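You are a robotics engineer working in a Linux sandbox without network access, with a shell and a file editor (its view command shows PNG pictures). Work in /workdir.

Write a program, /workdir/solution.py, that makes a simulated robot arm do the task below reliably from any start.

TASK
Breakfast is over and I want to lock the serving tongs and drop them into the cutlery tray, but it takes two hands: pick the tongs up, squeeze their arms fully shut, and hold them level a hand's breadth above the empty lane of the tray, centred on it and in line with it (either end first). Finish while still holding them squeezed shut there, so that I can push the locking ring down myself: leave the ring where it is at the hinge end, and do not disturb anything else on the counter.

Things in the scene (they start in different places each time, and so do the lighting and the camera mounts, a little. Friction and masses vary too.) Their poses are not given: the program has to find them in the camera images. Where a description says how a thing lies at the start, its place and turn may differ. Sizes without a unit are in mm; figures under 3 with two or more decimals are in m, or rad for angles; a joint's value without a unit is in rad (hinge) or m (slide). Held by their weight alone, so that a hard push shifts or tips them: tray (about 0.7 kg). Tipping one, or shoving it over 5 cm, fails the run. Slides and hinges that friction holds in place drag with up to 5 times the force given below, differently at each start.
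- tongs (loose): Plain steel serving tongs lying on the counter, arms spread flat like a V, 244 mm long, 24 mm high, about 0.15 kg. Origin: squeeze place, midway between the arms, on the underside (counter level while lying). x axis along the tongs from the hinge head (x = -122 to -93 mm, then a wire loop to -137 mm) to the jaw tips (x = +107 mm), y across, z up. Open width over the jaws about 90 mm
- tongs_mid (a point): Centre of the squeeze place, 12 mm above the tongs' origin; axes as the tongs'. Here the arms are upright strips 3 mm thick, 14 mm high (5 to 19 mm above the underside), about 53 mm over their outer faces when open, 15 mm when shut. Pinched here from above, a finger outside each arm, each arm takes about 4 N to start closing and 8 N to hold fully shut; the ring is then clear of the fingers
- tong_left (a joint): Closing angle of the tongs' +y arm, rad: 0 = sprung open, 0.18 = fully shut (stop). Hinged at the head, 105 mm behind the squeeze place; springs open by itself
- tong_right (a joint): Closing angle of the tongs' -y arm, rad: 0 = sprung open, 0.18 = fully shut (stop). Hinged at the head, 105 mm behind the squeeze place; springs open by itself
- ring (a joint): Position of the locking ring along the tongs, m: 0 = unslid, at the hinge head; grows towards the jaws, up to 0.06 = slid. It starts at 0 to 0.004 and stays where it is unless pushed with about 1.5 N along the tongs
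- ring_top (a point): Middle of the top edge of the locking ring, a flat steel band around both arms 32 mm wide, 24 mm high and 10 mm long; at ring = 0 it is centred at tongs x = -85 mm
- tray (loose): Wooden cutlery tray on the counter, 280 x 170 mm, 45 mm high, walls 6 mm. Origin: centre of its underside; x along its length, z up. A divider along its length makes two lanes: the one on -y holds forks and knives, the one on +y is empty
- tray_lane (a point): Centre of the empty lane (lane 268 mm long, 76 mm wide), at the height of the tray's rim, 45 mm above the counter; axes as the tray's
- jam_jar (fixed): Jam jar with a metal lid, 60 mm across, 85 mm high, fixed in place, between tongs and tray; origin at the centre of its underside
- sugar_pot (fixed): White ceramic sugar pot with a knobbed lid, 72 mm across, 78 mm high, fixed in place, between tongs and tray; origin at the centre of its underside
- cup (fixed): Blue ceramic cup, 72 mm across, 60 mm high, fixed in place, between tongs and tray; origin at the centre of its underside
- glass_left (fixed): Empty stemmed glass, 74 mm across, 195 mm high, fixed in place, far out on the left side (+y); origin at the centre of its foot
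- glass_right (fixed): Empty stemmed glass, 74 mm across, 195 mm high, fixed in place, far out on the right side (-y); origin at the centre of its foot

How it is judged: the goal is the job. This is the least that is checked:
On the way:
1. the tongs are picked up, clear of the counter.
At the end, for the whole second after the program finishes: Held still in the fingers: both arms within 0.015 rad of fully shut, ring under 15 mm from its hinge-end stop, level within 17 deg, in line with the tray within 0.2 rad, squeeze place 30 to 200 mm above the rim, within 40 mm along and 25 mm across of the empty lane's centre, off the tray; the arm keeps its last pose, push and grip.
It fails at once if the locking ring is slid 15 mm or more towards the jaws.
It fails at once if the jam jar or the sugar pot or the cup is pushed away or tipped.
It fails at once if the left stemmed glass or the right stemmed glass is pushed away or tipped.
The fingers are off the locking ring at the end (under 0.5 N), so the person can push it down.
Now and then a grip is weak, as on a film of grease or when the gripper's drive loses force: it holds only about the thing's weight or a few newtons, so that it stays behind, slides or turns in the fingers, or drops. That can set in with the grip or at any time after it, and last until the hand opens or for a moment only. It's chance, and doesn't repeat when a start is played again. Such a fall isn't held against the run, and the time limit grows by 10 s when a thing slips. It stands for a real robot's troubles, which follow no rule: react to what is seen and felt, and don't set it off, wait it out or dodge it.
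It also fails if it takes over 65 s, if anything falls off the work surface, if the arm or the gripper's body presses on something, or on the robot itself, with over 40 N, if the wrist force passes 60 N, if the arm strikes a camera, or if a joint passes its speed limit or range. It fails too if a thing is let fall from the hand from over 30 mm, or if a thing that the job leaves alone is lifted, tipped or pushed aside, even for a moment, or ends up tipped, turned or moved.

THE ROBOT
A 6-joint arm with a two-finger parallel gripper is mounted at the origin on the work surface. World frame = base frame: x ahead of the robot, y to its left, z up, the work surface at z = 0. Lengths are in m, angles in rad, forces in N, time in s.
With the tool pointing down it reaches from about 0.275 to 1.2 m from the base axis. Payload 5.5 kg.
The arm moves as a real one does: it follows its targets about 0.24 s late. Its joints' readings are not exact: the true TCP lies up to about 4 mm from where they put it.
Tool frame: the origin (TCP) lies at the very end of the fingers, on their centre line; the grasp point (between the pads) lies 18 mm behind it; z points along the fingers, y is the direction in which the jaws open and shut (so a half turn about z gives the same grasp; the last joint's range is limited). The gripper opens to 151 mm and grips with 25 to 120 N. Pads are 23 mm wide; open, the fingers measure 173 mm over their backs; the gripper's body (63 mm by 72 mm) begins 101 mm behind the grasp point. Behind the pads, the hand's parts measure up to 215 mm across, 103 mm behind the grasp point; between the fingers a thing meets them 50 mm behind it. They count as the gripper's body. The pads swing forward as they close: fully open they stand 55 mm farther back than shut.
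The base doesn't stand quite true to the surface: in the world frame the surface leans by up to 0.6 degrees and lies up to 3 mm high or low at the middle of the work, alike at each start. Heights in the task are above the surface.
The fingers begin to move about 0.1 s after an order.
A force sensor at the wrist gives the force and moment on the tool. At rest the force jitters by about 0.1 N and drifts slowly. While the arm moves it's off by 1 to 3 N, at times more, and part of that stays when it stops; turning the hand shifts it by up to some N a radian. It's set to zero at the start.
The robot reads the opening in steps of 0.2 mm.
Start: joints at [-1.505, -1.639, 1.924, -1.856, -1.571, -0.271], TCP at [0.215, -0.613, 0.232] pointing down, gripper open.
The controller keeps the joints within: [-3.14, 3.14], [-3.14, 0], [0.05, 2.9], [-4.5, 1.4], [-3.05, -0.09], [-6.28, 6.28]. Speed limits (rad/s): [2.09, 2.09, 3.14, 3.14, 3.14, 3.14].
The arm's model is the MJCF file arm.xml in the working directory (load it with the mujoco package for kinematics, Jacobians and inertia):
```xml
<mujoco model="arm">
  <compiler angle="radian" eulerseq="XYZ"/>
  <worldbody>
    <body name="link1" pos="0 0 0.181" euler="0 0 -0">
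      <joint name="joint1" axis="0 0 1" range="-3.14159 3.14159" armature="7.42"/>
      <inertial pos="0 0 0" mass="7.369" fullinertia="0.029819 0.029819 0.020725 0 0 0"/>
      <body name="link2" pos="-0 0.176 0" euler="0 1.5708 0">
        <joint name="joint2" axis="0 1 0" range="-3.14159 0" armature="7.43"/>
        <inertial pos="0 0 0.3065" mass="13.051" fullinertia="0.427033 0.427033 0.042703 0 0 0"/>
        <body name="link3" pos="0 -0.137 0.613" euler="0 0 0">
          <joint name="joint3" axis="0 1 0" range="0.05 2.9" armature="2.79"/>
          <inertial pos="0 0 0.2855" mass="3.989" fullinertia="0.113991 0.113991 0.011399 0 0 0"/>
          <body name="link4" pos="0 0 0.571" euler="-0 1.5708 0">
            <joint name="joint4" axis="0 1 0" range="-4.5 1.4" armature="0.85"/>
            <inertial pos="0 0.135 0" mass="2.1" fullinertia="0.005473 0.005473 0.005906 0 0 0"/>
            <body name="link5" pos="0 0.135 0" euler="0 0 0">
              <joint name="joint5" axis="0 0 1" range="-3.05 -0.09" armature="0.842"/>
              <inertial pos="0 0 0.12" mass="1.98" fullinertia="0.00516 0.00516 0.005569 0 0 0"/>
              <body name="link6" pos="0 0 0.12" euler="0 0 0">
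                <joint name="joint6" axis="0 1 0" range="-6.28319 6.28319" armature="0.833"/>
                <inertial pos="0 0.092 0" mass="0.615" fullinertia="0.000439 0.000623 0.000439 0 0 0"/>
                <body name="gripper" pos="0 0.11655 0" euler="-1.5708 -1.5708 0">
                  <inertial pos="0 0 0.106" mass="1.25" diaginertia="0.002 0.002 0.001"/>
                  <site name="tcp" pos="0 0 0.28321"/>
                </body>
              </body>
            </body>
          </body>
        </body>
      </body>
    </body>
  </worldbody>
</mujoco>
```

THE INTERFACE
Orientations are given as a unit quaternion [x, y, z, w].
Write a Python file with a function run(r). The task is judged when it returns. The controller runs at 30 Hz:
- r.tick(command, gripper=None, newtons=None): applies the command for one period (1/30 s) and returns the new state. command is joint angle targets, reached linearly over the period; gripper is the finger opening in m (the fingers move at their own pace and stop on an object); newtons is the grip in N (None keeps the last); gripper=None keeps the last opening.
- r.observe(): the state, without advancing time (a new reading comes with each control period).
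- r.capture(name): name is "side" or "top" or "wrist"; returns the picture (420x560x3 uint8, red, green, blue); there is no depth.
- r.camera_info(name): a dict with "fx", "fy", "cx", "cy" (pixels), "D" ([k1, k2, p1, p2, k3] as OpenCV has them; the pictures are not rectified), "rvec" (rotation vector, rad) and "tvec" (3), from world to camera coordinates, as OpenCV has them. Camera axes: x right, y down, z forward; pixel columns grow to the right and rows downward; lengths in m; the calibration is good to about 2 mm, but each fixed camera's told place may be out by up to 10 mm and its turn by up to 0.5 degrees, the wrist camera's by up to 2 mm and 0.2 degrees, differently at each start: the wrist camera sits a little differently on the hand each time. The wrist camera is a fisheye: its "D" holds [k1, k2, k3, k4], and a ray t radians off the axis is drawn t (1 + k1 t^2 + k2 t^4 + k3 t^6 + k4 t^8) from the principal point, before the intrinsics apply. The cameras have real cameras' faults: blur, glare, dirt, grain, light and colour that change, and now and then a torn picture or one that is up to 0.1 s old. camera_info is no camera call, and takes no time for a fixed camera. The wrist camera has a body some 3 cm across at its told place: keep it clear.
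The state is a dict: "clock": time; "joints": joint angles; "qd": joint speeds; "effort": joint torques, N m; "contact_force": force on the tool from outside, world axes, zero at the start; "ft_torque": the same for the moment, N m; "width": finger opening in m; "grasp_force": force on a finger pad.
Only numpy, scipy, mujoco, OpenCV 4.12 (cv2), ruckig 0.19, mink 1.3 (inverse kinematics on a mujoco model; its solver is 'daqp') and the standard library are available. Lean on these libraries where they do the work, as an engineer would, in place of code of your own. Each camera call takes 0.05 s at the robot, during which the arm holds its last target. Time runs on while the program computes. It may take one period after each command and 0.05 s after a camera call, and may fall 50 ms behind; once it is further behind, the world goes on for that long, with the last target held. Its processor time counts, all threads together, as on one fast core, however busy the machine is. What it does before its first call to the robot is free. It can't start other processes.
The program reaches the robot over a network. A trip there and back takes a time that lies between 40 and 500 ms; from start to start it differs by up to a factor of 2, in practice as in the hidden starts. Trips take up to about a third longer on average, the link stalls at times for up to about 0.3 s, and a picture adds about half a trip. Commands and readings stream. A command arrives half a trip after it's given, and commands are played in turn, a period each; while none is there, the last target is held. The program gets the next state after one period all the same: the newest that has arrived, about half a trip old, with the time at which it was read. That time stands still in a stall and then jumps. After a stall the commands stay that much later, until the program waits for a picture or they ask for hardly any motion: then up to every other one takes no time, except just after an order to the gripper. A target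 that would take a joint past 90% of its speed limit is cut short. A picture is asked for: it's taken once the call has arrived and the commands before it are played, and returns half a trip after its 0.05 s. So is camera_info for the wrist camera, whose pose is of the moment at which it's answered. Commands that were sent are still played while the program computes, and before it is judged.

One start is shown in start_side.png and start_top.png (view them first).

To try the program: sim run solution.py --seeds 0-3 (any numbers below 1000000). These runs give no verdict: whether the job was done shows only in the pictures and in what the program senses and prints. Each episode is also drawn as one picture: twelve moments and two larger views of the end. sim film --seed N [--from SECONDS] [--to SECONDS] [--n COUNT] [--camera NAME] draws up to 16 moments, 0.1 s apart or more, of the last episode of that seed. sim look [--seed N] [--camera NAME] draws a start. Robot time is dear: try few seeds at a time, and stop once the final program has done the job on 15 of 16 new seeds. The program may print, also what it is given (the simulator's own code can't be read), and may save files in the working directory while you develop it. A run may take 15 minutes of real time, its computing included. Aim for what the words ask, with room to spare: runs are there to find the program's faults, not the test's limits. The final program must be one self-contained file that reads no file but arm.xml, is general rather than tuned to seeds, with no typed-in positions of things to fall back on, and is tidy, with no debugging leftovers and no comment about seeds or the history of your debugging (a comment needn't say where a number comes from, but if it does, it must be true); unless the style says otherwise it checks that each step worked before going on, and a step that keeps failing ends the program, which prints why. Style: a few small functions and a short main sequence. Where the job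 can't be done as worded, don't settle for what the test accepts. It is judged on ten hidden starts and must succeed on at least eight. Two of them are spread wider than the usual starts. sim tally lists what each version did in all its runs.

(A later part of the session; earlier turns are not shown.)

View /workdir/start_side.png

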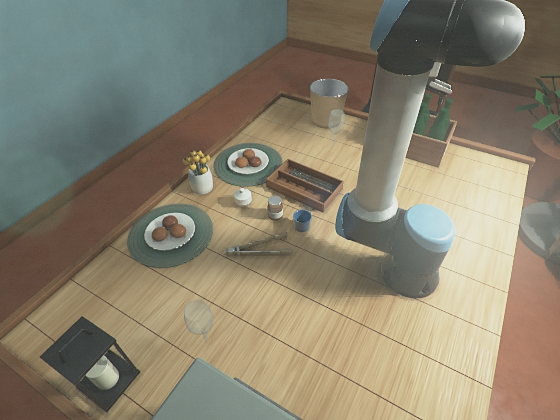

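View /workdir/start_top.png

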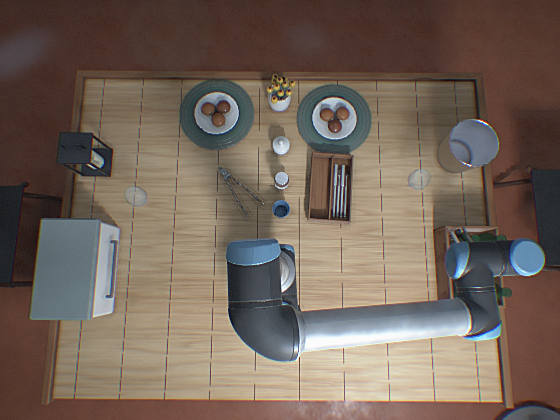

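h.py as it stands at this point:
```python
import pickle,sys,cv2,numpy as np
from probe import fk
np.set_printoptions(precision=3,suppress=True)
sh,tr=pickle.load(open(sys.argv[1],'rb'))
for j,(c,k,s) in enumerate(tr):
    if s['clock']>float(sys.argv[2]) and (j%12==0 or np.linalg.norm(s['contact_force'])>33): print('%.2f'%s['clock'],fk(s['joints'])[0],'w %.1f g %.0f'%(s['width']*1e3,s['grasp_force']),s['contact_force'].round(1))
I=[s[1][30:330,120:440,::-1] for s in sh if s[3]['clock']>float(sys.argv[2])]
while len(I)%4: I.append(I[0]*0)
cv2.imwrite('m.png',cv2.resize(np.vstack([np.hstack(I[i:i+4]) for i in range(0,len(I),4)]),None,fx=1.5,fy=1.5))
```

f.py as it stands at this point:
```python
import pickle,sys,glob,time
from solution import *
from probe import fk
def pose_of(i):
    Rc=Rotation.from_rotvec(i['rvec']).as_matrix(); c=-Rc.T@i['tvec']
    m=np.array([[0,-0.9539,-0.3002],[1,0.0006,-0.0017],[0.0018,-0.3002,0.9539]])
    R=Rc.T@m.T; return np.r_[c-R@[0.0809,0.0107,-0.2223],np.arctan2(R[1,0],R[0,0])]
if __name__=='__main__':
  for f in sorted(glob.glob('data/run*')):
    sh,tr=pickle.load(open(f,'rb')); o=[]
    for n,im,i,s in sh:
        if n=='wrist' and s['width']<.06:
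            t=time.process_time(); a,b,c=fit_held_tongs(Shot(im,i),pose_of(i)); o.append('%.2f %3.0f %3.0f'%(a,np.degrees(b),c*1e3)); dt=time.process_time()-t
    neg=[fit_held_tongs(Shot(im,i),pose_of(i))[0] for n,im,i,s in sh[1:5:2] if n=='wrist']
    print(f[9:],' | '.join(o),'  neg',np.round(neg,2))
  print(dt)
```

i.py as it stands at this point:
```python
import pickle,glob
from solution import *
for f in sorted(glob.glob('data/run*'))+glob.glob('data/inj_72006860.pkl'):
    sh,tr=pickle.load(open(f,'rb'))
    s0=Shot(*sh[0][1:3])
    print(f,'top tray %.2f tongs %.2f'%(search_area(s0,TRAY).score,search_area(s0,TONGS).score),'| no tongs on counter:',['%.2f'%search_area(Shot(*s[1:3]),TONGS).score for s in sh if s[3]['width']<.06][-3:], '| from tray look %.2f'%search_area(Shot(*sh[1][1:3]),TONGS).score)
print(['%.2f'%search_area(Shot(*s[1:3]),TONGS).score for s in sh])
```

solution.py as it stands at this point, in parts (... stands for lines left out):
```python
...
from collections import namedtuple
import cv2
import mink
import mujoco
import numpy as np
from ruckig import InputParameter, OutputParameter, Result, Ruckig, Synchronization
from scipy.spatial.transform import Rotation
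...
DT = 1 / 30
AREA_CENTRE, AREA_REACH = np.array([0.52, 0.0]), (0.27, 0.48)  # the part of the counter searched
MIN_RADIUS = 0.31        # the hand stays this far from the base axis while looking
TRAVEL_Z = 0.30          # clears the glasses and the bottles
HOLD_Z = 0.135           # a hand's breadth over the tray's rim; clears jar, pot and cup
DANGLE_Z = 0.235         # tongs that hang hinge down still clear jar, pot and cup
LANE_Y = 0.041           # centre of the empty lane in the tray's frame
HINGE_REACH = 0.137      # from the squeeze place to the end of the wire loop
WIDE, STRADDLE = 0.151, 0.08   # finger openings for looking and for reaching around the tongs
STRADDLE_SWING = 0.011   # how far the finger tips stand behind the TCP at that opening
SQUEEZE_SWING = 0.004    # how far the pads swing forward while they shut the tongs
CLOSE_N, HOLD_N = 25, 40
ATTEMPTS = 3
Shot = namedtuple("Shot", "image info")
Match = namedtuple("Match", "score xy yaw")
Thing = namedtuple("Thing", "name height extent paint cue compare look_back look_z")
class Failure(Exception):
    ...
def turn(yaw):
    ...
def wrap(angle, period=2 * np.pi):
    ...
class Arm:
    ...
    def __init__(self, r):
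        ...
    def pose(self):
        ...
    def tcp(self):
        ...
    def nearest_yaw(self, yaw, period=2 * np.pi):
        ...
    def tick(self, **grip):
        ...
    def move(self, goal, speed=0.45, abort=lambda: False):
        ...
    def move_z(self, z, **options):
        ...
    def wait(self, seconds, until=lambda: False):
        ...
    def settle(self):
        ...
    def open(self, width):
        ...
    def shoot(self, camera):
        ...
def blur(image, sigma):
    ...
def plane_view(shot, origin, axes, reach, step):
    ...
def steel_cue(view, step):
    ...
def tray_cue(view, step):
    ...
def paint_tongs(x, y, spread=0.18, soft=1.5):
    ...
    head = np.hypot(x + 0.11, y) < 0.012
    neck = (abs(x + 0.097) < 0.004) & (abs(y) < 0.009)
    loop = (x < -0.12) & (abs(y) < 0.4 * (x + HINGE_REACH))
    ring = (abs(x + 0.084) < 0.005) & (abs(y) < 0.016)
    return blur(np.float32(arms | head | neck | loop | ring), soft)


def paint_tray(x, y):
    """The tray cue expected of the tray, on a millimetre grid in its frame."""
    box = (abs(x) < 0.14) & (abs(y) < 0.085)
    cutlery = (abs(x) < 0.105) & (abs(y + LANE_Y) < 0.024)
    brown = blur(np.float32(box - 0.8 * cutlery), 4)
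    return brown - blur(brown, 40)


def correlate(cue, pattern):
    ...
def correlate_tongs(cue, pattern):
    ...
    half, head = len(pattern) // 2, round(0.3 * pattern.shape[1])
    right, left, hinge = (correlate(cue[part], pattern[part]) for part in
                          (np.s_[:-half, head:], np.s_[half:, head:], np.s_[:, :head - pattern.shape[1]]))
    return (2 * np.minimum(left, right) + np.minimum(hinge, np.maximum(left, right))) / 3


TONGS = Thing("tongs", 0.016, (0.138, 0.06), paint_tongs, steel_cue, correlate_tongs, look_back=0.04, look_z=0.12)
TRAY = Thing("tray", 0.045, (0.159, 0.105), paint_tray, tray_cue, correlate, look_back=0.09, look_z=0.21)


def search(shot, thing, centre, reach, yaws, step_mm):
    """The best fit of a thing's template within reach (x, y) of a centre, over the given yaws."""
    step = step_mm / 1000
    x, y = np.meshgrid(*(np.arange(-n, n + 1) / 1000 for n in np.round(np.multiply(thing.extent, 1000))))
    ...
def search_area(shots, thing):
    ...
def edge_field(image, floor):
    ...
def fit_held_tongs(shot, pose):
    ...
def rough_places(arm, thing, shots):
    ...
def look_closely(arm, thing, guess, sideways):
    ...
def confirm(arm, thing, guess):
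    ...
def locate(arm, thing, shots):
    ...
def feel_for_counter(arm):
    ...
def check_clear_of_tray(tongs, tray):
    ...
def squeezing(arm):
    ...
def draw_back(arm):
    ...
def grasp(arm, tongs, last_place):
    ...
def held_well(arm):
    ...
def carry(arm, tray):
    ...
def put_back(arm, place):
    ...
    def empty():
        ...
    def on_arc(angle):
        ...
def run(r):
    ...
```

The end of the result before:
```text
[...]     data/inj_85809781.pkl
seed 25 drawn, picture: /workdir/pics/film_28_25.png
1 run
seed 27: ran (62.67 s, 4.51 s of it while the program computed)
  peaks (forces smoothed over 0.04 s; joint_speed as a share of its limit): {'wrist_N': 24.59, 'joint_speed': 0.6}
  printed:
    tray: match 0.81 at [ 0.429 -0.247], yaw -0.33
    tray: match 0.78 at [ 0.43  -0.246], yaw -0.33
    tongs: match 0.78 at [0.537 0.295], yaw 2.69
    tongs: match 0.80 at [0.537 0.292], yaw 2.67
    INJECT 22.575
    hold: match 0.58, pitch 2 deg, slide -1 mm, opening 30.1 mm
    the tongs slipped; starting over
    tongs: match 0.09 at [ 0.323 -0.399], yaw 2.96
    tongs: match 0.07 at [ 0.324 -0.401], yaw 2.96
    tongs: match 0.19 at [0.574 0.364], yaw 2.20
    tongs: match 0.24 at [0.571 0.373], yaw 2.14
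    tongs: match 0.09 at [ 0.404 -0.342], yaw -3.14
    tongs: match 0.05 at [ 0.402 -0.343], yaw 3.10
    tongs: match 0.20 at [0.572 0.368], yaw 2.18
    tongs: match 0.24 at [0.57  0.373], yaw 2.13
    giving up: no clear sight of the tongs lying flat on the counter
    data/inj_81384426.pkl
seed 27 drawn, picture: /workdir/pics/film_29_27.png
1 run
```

```bash
cd /workdir; python h.py data/inj_85809781.pkl 25 | head -0; cp m.png m2.png;  python h.py data/inj_85809781.pkl 25 >/dev/null; cp m.png m2.png; python h.py data/inj_81384426.pkl 21 >o.txt; head -22 o.txt; sim film --seed 27 --from 22.8 --to 26 --n 16 --camera wrist; ls -t pics | head -1
```

View /workdir/m.png

View /workdir/m2.png

```text
21.42 [0.539 0.292 0.008] w 12.7 g 25 [-1.   3.1 15.4]
21.80 [0.538 0.292 0.008] w 11.4 g 41 [ 1.4  2.6 12.5]
22.21 [0.537 0.292 0.026] w 11.2 g 40 [ 0.   2.6 -3. ]
22.61 [0.538 0.292 0.111] w 11.2 g 40 [-0.5  2.  -0.1]
23.93 [0.537 0.292 0.135] w 30.1 g 0 [-0.1  2.6 -0.5]
24.32 [0.539 0.291 0.135] w 0.0 g 0 [-1.5  3.1 -1.4]
24.73 [0.592 0.265 0.144] w 0.0 g 0 [ 1.1  0.1 -1.7]
25.11 [0.609 0.256 0.146] w 2.6 g 0 [0.  2.7 0.5]
25.52 [0.609 0.256 0.146] w 69.0 g 0 [-0.1  3.   0.6]
25.93 [0.608 0.256 0.146] w 132.4 g 0 [-0.1  2.8  0.2]
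26.32 [0.608 0.256 0.146] w 150.7 g 0 [-0.3  2.7  0.3]
29.06 [0.608 0.256 0.146] w 150.7 g 0 [-0.   2.6  0.2]
29.45 [0.607 0.253 0.146] w 150.7 g 0 [ 1.3  3.  -0.4]
29.85 [0.564 0.167 0.144] w 150.7 g 0 [0.5 3.7 0.2]
30.26 [ 0.471 -0.009  0.137] w 150.7 g 0 [1.1 4.1 1.2]
30.64 [ 0.38  -0.179  0.128] w 150.7 g 0 [ 0.7  1.8 -0.2]
31.05 [ 0.303 -0.309  0.121] w 150.7 g 0 [-1.9  1.3 -0.2]
32.38 [ 0.288 -0.331  0.12 ] w 150.7 g 0 [-1.1  2.8  0.2]
32.77 [ 0.286 -0.341  0.12 ] w 150.7 g 0 [-0.5  3.6  0.1]
34.15 [ 0.282 -0.371  0.12 ] w 150.7 g 0 [-1.   3.2 -0.1]
34.55 [ 0.282 -0.371  0.12 ] w 150.7 g 0 [-1.   3.3 -0. ]
34.96 [ 0.282 -0.372  0.165] w 150.7 g 0 [-1.   2.9 -0.1]
picture: /workdir/pics/part_2_27.png
part_2_27.png
Exception ignored on flushing sys.stdout:
BrokenPipeError: [Errno 32] Broken pipe
```

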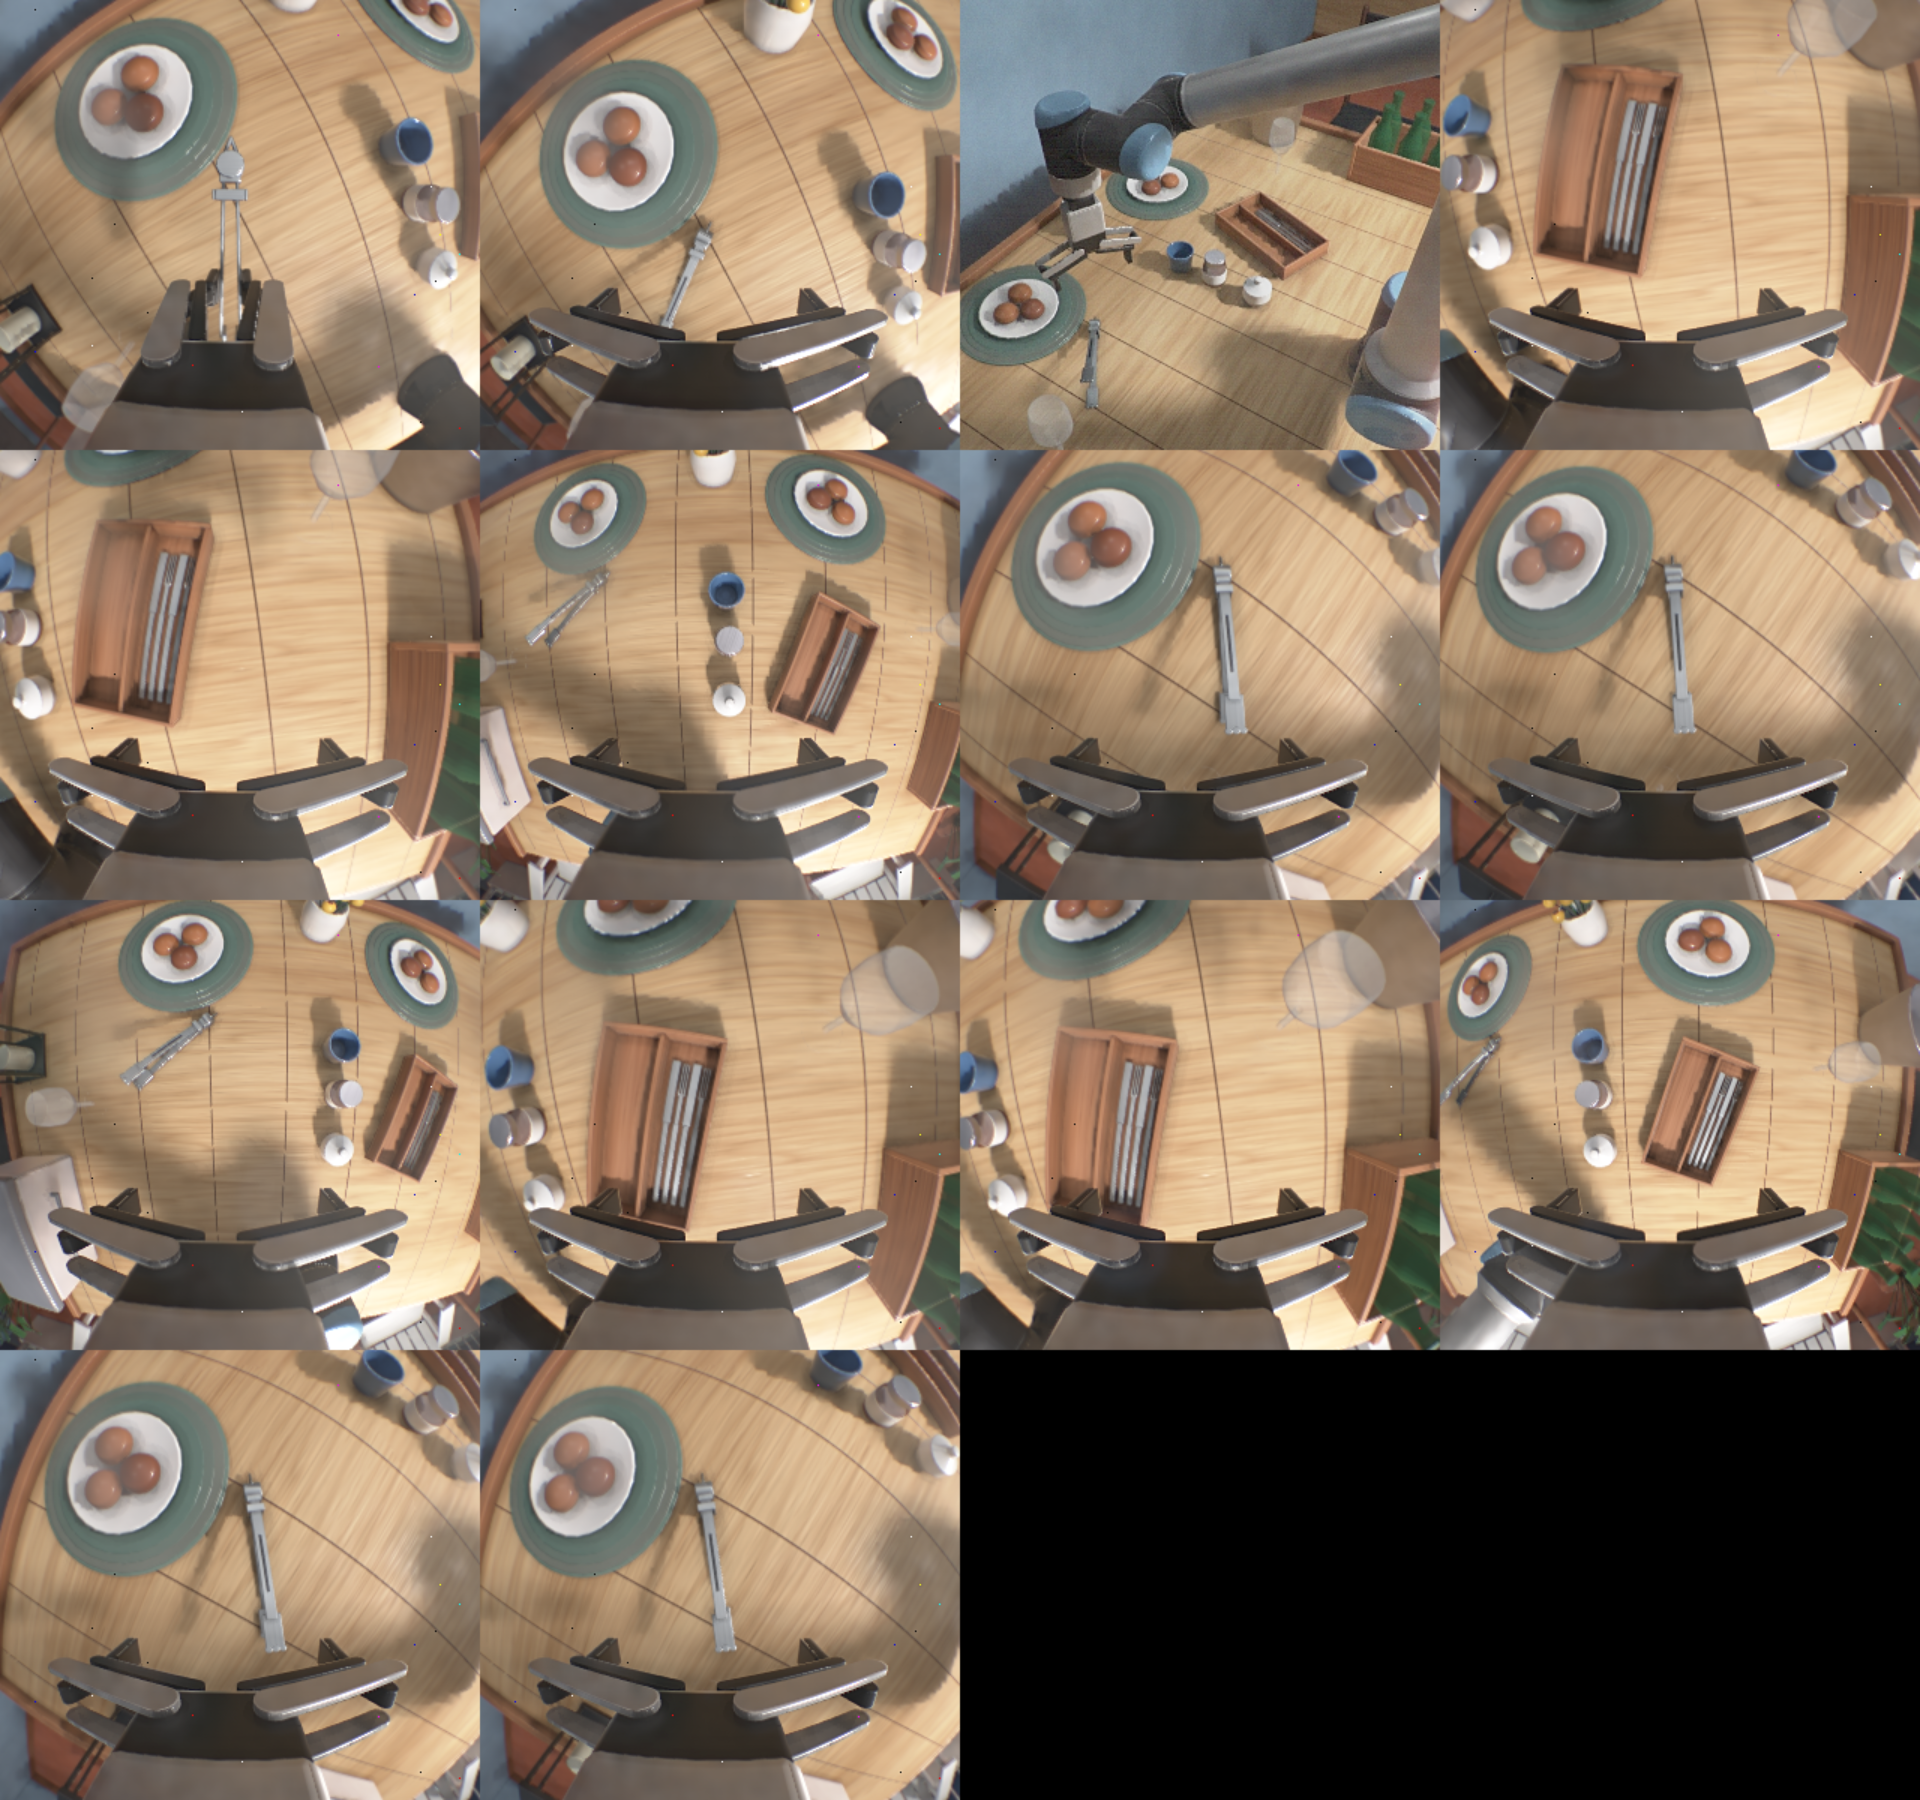

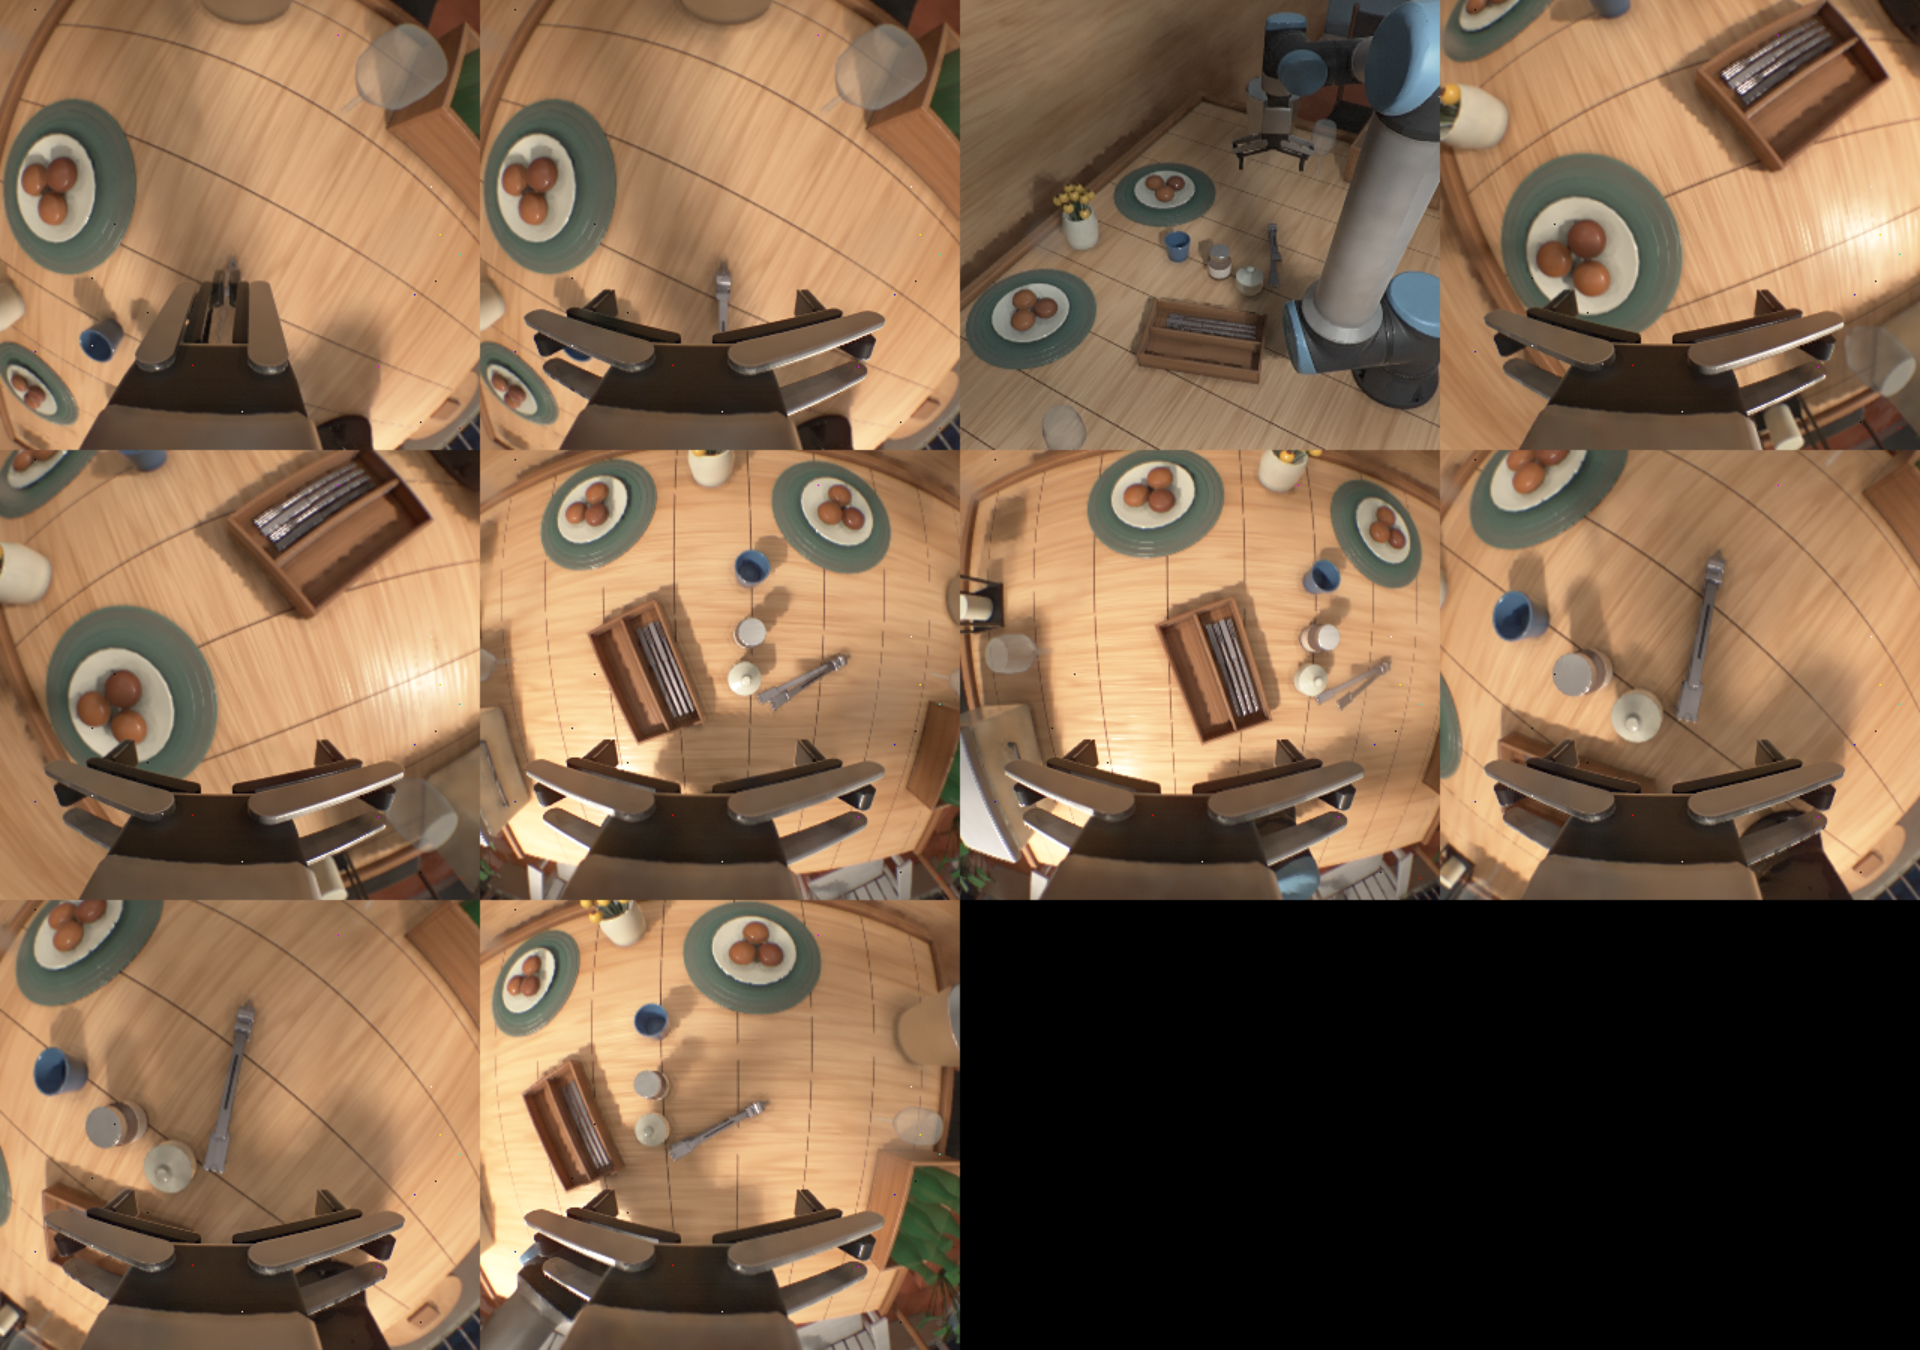

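```bash
cd /workdir; python - <<'E'
s=open('solution.py').read()
def rep(a,b):
    global s
    assert s.count(a)==1,a
    s=s.replace(a,b)
rep('''def paint_tray(''','''def paint_on_edge(x, y):
    """The steel cue expected of tongs that stand on one arm: a plain bar, the same from either end."""
    return blur(np.float32((abs(x) < 0.12) & (abs(y) < 0.009)), 3)


def paint_tray(''')
rep('''TRAY = Thing(''','''ON_EDGE = Thing("tongs", 0.03, (0.15, 0.036), paint_on_edge, steel_cue, correlate, look_back=0.08, look_z=0.18)
TRAY = Thing(''')
open('solution.py','w').write(s)
E
cat > k.py <<'E'
import pickle,glob
from solution import *
from f import pose_of
np.set_printoptions(precision=3,suppress=True)
for f in ['data/inj_85809781.pkl','data/inj_81384426.pkl','data/inj_79840327.pkl','data/inj_72006860.pkl','data/inj_76917819.pkl']:
    sh,tr=pickle.load(open(f,'rb')); print(f)
    for n,im,i,s in sh[4:]:
        if n=='wrist' and s['width']>.1:
            a,b=search_area([Shot(im,i)],TONGS),search_area([Shot(im,i)],ON_EDGE)
            print('  ',pose_of(i),'flat %.2f'%a.score,a.xy,'edge %.2f'%b.score,b.xy,'%.2f'%wrap(b.yaw,np.pi))
E
python k.py
```

```text
data/inj_85809781.pkl
   [ 0.463 -0.291  0.12  -1.097] flat 0.82 [ 0.48  -0.325] edge 0.72 [ 0.255 -0.197] 0.84
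   [ 0.48  -0.326  0.135 -1.097] flat 0.34 [0.644 0.319] edge 0.73 [ 0.264 -0.223] 0.78
   [ 0.696  0.341  0.12  -1.952] flat 0.33 [0.287 0.441] edge 0.75 [0.257 0.119] -1.18
   [ 0.659  0.356  0.12  -1.952] flat 0.34 [0.254 0.017] edge 0.73 [0.275 0.069] -1.24
   [ 0.38 -0.    0.3   0.  ] flat 0.30 [0.618 0.139] edge 0.66 [ 0.405 -0.201] -1.11
   [0.38 0.2  0.3  0.  ] flat 0.36 [ 0.363 -0.159] edge 0.76 [ 0.407 -0.188] -1.10
   [ 0.369 -0.103  0.12  -0.902] flat 0.31 [ 0.371 -0.21 ] edge 0.85 [ 0.399 -0.203] -1.04
   [ 0.338 -0.128  0.12  -0.902] flat 0.29 [ 0.369 -0.204] edge 0.88 [ 0.399 -0.199] -1.10
   [ 0.38 -0.2   0.3   0.  ] flat 0.31 [ 0.367 -0.208] edge 0.85 [ 0.397 -0.2  ] -1.04
data/inj_81384426.pkl
   [ 0.501  0.313  0.12  -0.452] flat 0.76 [0.537 0.292] edge 0.89 [ 0.377 -0.341] -0.34
   [ 0.608  0.256  0.146 -0.467] flat 0.33 [ 0.322 -0.376] edge 0.89 [ 0.422 -0.357] -0.33
   [ 0.288 -0.331  0.12  -0.132] flat 0.38 [0.587 0.319] edge 0.77 [0.583 0.397] -1.32
   [ 0.282 -0.371  0.12  -0.132] flat 0.39 [0.588 0.323] edge 0.81 [0.587 0.388] -1.38
   [ 0.38 -0.    0.3   0.  ] flat 0.38 [0.553 0.382] edge 0.64 [0.563 0.32 ] -0.89
   [ 0.564  0.438  0.12  -0.971] flat 0.32 [0.304 0.424] edge 0.85 [ 0.403 -0.248] -0.34
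   [ 0.531  0.415  0.12  -0.972] flat 0.32 [0.283 0.118] edge 0.87 [0.569 0.345] -0.90
   [ 0.38  0.2   0.3  -0.  ] flat 0.48 [ 0.412 -0.382] edge 0.76 [ 0.439 -0.353] -0.34
   [ 0.378 -0.337  0.12  -0.132] flat 0.44 [0.582 0.335] edge 0.81 [0.578 0.391] -1.31
   [ 0.372 -0.377  0.12  -0.132] flat 0.44 [0.583 0.332] edge 0.84 [0.582 0.389] -1.31
   [ 0.38 -0.2   0.3   0.  ] flat 0.39 [0.564 0.359] edge 0.71 [0.559 0.401] -1.11
   [ 0.578  0.414  0.12  -1.041] flat 0.31 [0.316 0.417] edge 0.87 [ 0.406 -0.249] -0.34
   [ 0.543  0.394  0.12  -1.042] flat 0.33 [0.28  0.118] edge 0.85 [0.567 0.347] -0.90
data/inj_79840327.pkl
   [ 0.465 -0.347  0.12   1.323] flat 0.70 [ 0.476 -0.304] edge 0.81 [0.3   0.464] -1.52
   [0.446 0.35  0.201 2.376] flat 0.32 [0.597 0.25 ] edge 0.69 [0.442 0.363] -0.61
   [ 0.662  0.251  0.12  -2.512] flat 0.29 [0.615 0.264] edge 0.78 [0.449 0.358] -0.61
   [ 0.38 -0.    0.3   0.  ] flat 0.30 [0.577 0.31 ] edge 0.62 [0.532 0.218] 0.70
   [0.38 0.2  0.3  0.  ] flat 0.30 [0.62 0.27] edge 0.76 [0.576 0.257] 0.71
   [ 0.38 -0.2   0.3   0.  ] flat 0.31 [0.618 0.308] edge 0.76 [0.48  0.443] -0.61
data/inj_72006860.pkl
   [0.571 0.215 0.12  1.283] flat 0.38 [0.583 0.251] edge 0.74 [0.252 0.162] -0.62
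   [0.577 0.22  0.235 1.346] flat 0.31 [ 0.604 -0.233] edge 0.77 [ 0.441 -0.202] -0.26
   [ 0.657 -0.34   0.12   2.738] flat 0.57 [0.447 0.017] edge 0.60 [0.569 0.36 ] -1.52
   [ 0.38 -0.    0.3   0.  ] flat 0.38 [0.453 0.027] edge 0.61 [0.504 0.33 ] -1.53
   [0.398 0.012 0.12  1.058] flat 0.39 [0.45  0.029] edge 0.77 [ 0.506 -0.214] -0.19
   [ 0.432 -0.007  0.12   1.088] flat 0.46 [0.45  0.029] edge 0.78 [ 0.538 -0.229] -0.13
data/inj_76917819.pkl
   [ 0.601  0.216  0.12  -2.077] flat 0.75 [0.58  0.177] edge 0.84 [ 0.419 -0.173] -0.19
   [ 0.579  0.176  0.12  -2.092] flat 0.60 [0.583 0.182] edge 0.81 [ 0.42  -0.173] -0.20
   [ 0.637  0.197  0.12  -2.092] flat 0.69 [0.584 0.184] edge 0.83 [ 0.42  -0.173] -0.20
   [ 0.604  0.217  0.12  -2.092] flat 0.72 [0.584 0.184] edge 0.85 [ 0.423 -0.176] -0.20
```

```bash
cd /workdir; cat > l.py <<'E'
import pickle,glob
from solution import *
sh,tr=pickle.load(open('data/inj_72006860.pkl','rb'))
rows=[]
for j,c,y in ((3,(.583,.252),-1.87),(4,(.583,.252),-1.87),(9,(.451,.028),-2.06),(10,(.451,.028),-2.06)):
    s=Shot(*sh[j][1:3]); v=plane_view(s,np.r_[c,.016],turn(y),(.2,.09),.001)
    r,g,b=cv2.split(np.log(v+8))
    rows.append(np.hstack([v[...,::-1],np.dstack([(steel_cue(v,.001)+.1)*500]*3),np.dstack([((r+g)/2-b)*500]*3)]))
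    print(search(s,TONGS,np.array(c),(.04,.04),y+np.linspace(-.15,.15,21),1))
cv2.imwrite('m.png',cv2.resize(np.uint8(np.clip(np.vstack(rows),0,255)),None,fx=1.5,fy=1.5))
E
python l.py
```

View /workdir/m.png

```text
Match(score=0.398926705121994, xy=array([0.58233919, 0.25325033]), yaw=np.float64(-1.87))
Match(score=0.41426005959510803, xy=array([0.583, 0.252]), yaw=np.float64(-1.87))
Match(score=0.47607341408729553, xy=array([0.45011034, 0.02845663]), yaw=np.float64(-2.045))
Match(score=0.5941822528839111, xy=array([0.451, 0.028]), yaw=np.float64(-2.06))
```

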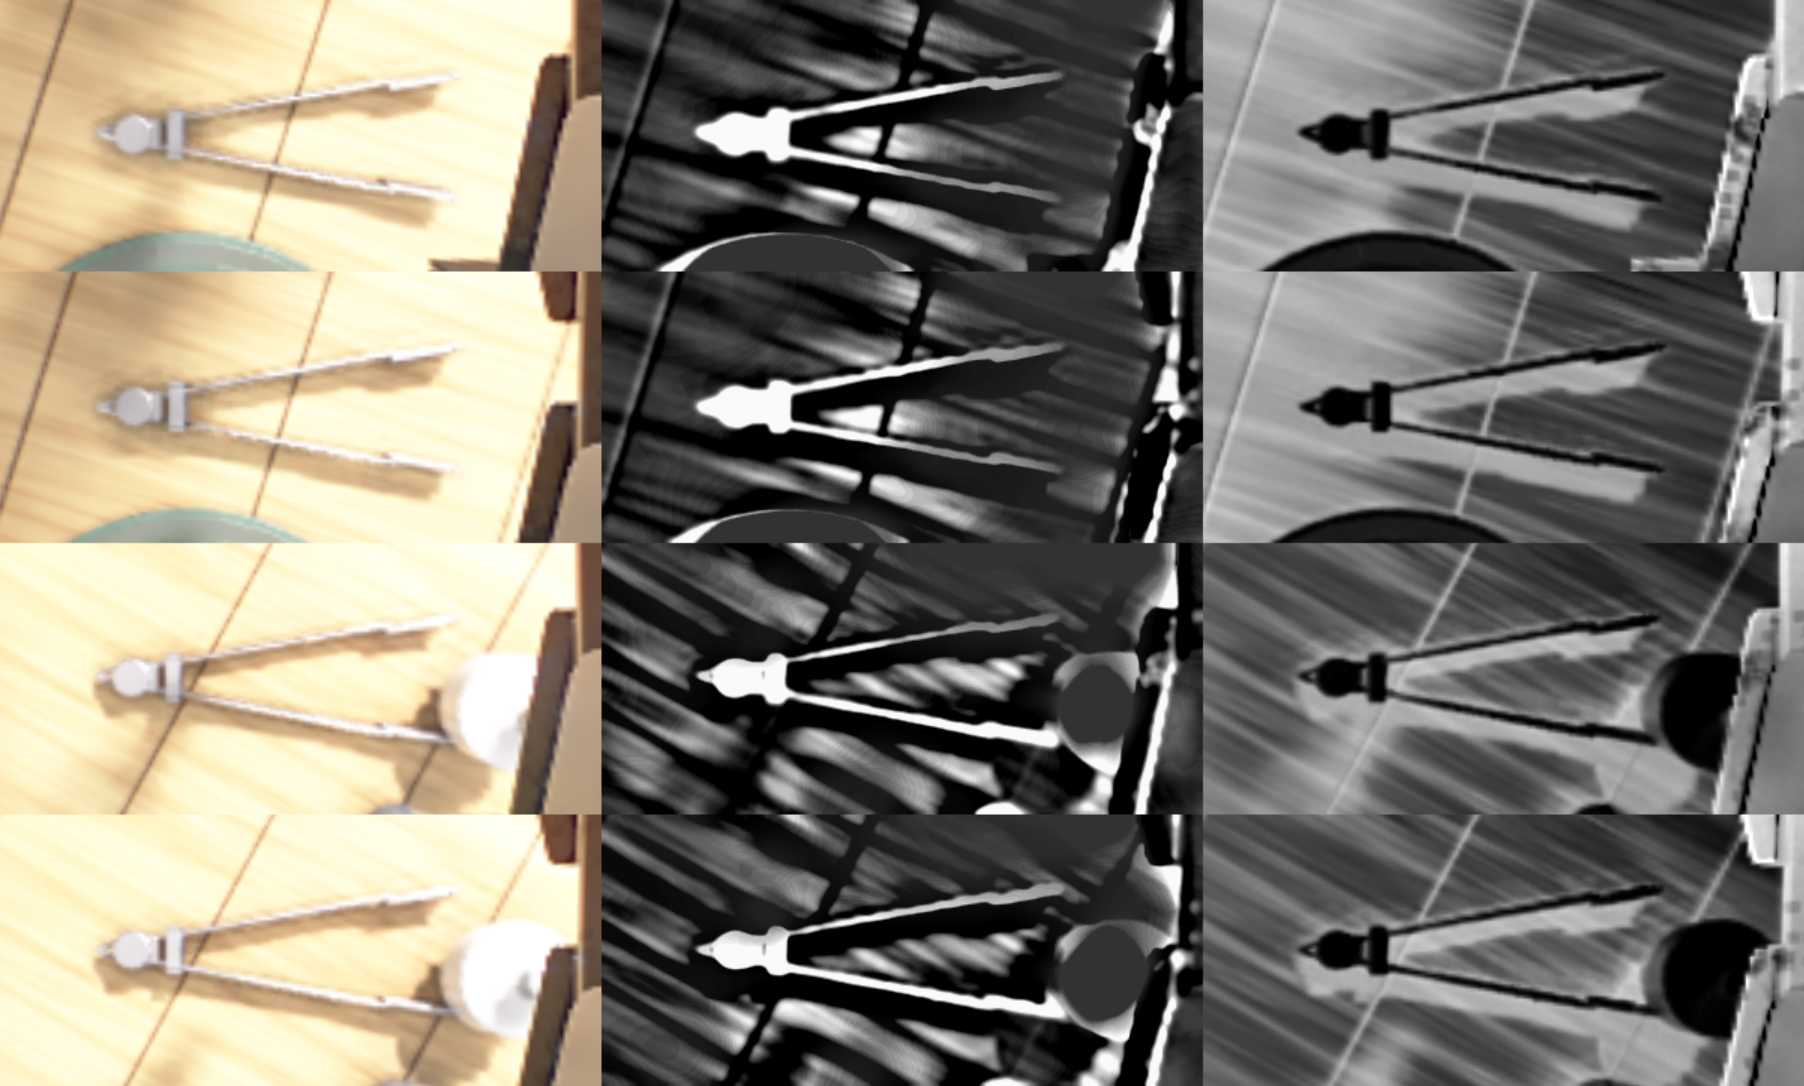

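```bash
cd /workdir; cat > n.py <<'E'
import pickle,glob
from solution import *
from multiprocessing import Pool
def mk(gate,top,declip,den):
    def cue(view,step):
        red, green, blue = cv2.split(np.log(view + 8))
        y=(red + green) / 2 - blue
        y=y*(1+declip*np.clip((view[...,0]-245)/10,0,1)*np.clip((view[...,1]-205)/50,0,1))
        yellow = blur(y, 0.0015 / step)
        wood = cv2.medianBlur(np.uint8(np.clip(yellow * 200, 0, 255)), int(0.03 / step) * 2 + 1) / np.float32(200)
        return np.clip((wood - yellow) / np.maximum(wood, den), -0.1, top) * np.clip(wood / gate - 1, 0, 1)
    return TONGS._replace(cue=cue)
fs=['data/inj_72006860.pkl']+sorted(glob.glob('data/run*'))+['data/inj_79840327.pkl','data/inj_81384426.pkl']
D=[pickle.load(open(f,'rb'))[0] for f in fs]
def ev(p):
    th=mk(*p); T=[];C=[];N=[]
    for sh in D:
        m=search_area([Shot(*sh[0][1:3])],th); T.append(m.score)
        k=[j for j,s in enumerate(sh) if s[3]['width']<.1][0]
        C.append(search(Shot(*sh[k-1][1:3]),th,m.xy,(.04,.04),m.yaw+np.linspace(-.15,.15,21),1).score)
        N.append(search_area([Shot(*sh[k][1:3])],th).score)
    sv=search_area([Shot(*D[0][8][1:3])],th).score
    return f'{p} top {np.sort(T)[:4].round(2)} med {np.median(T):.2f} | overexp {C[0]:.2f} survey {sv:.2f} close {np.sort(C[1:])[:3].round(2)} med {np.median(C):.2f} | neg {np.sort(N)[-3:].round(2)}'
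for o in Pool(4).map(ev,[(.1,.4,0,.15),(.05,.4,0,.1),(.05,.7,0,.1),(.1,.4,1.5,.15),(.07,.4,1.5,.15),(.07,.6,1.5,.15),(.07,.6,2.5,.15),(.07,.6,1,.15)]): print(o)
E
python n.py
```

```text
(0.1, 0.4, 0, 0.15) top [0.35 0.42 0.49 0.55] med 0.64 | overexp 0.42 survey 0.38 close [0.7  0.77 0.77] med 0.80 | neg [0.32 0.36 0.39]
(0.05, 0.4, 0, 0.1) top [0.34 0.5  0.51 0.53] med 0.64 | overexp 0.45 survey 0.32 close [0.7  0.74 0.77] med 0.80 | neg [0.34 0.38 0.4 ]
(0.05, 0.7, 0, 0.1) top [0.39 0.57 0.59 0.59] med 0.70 | overexp 0.54 survey 0.31 close [0.73 0.74 0.78] med 0.83 | neg [0.37 0.41 0.42]
(0.1, 0.4, 1.5, 0.15) top [0.44 0.55 0.58 0.58] med 0.66 | overexp 0.71 survey 0.59 close [0.7  0.77 0.77] med 0.80 | neg [0.36 0.37 0.39]
(0.07, 0.4, 1.5, 0.15) top [0.43 0.54 0.58 0.58] med 0.66 | overexp 0.71 survey 0.58 close [0.7  0.76 0.77] med 0.80 | neg [0.36 0.38 0.4 ]
(0.07, 0.6, 1.5, 0.15) top [0.48 0.58 0.64 0.64] med 0.70 | overexp 0.78 survey 0.58 close [0.73 0.76 0.78] med 0.83 | neg [0.36 0.4  0.41]
(0.07, 0.6, 2.5, 0.15) top [0.5  0.58 0.63 0.64] med 0.70 | overexp 0.72 survey 0.56 close [0.73 0.76 0.78] med 0.83 | neg [0.34 0.4  0.41]
(0.07, 0.6, 1, 0.15) top [0.45 0.58 0.64 0.64] med 0.70 | overexp 0.73 survey 0.54 close [0.73 0.76 0.78] med 0.83 | neg [0.4  0.41 0.41]
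```

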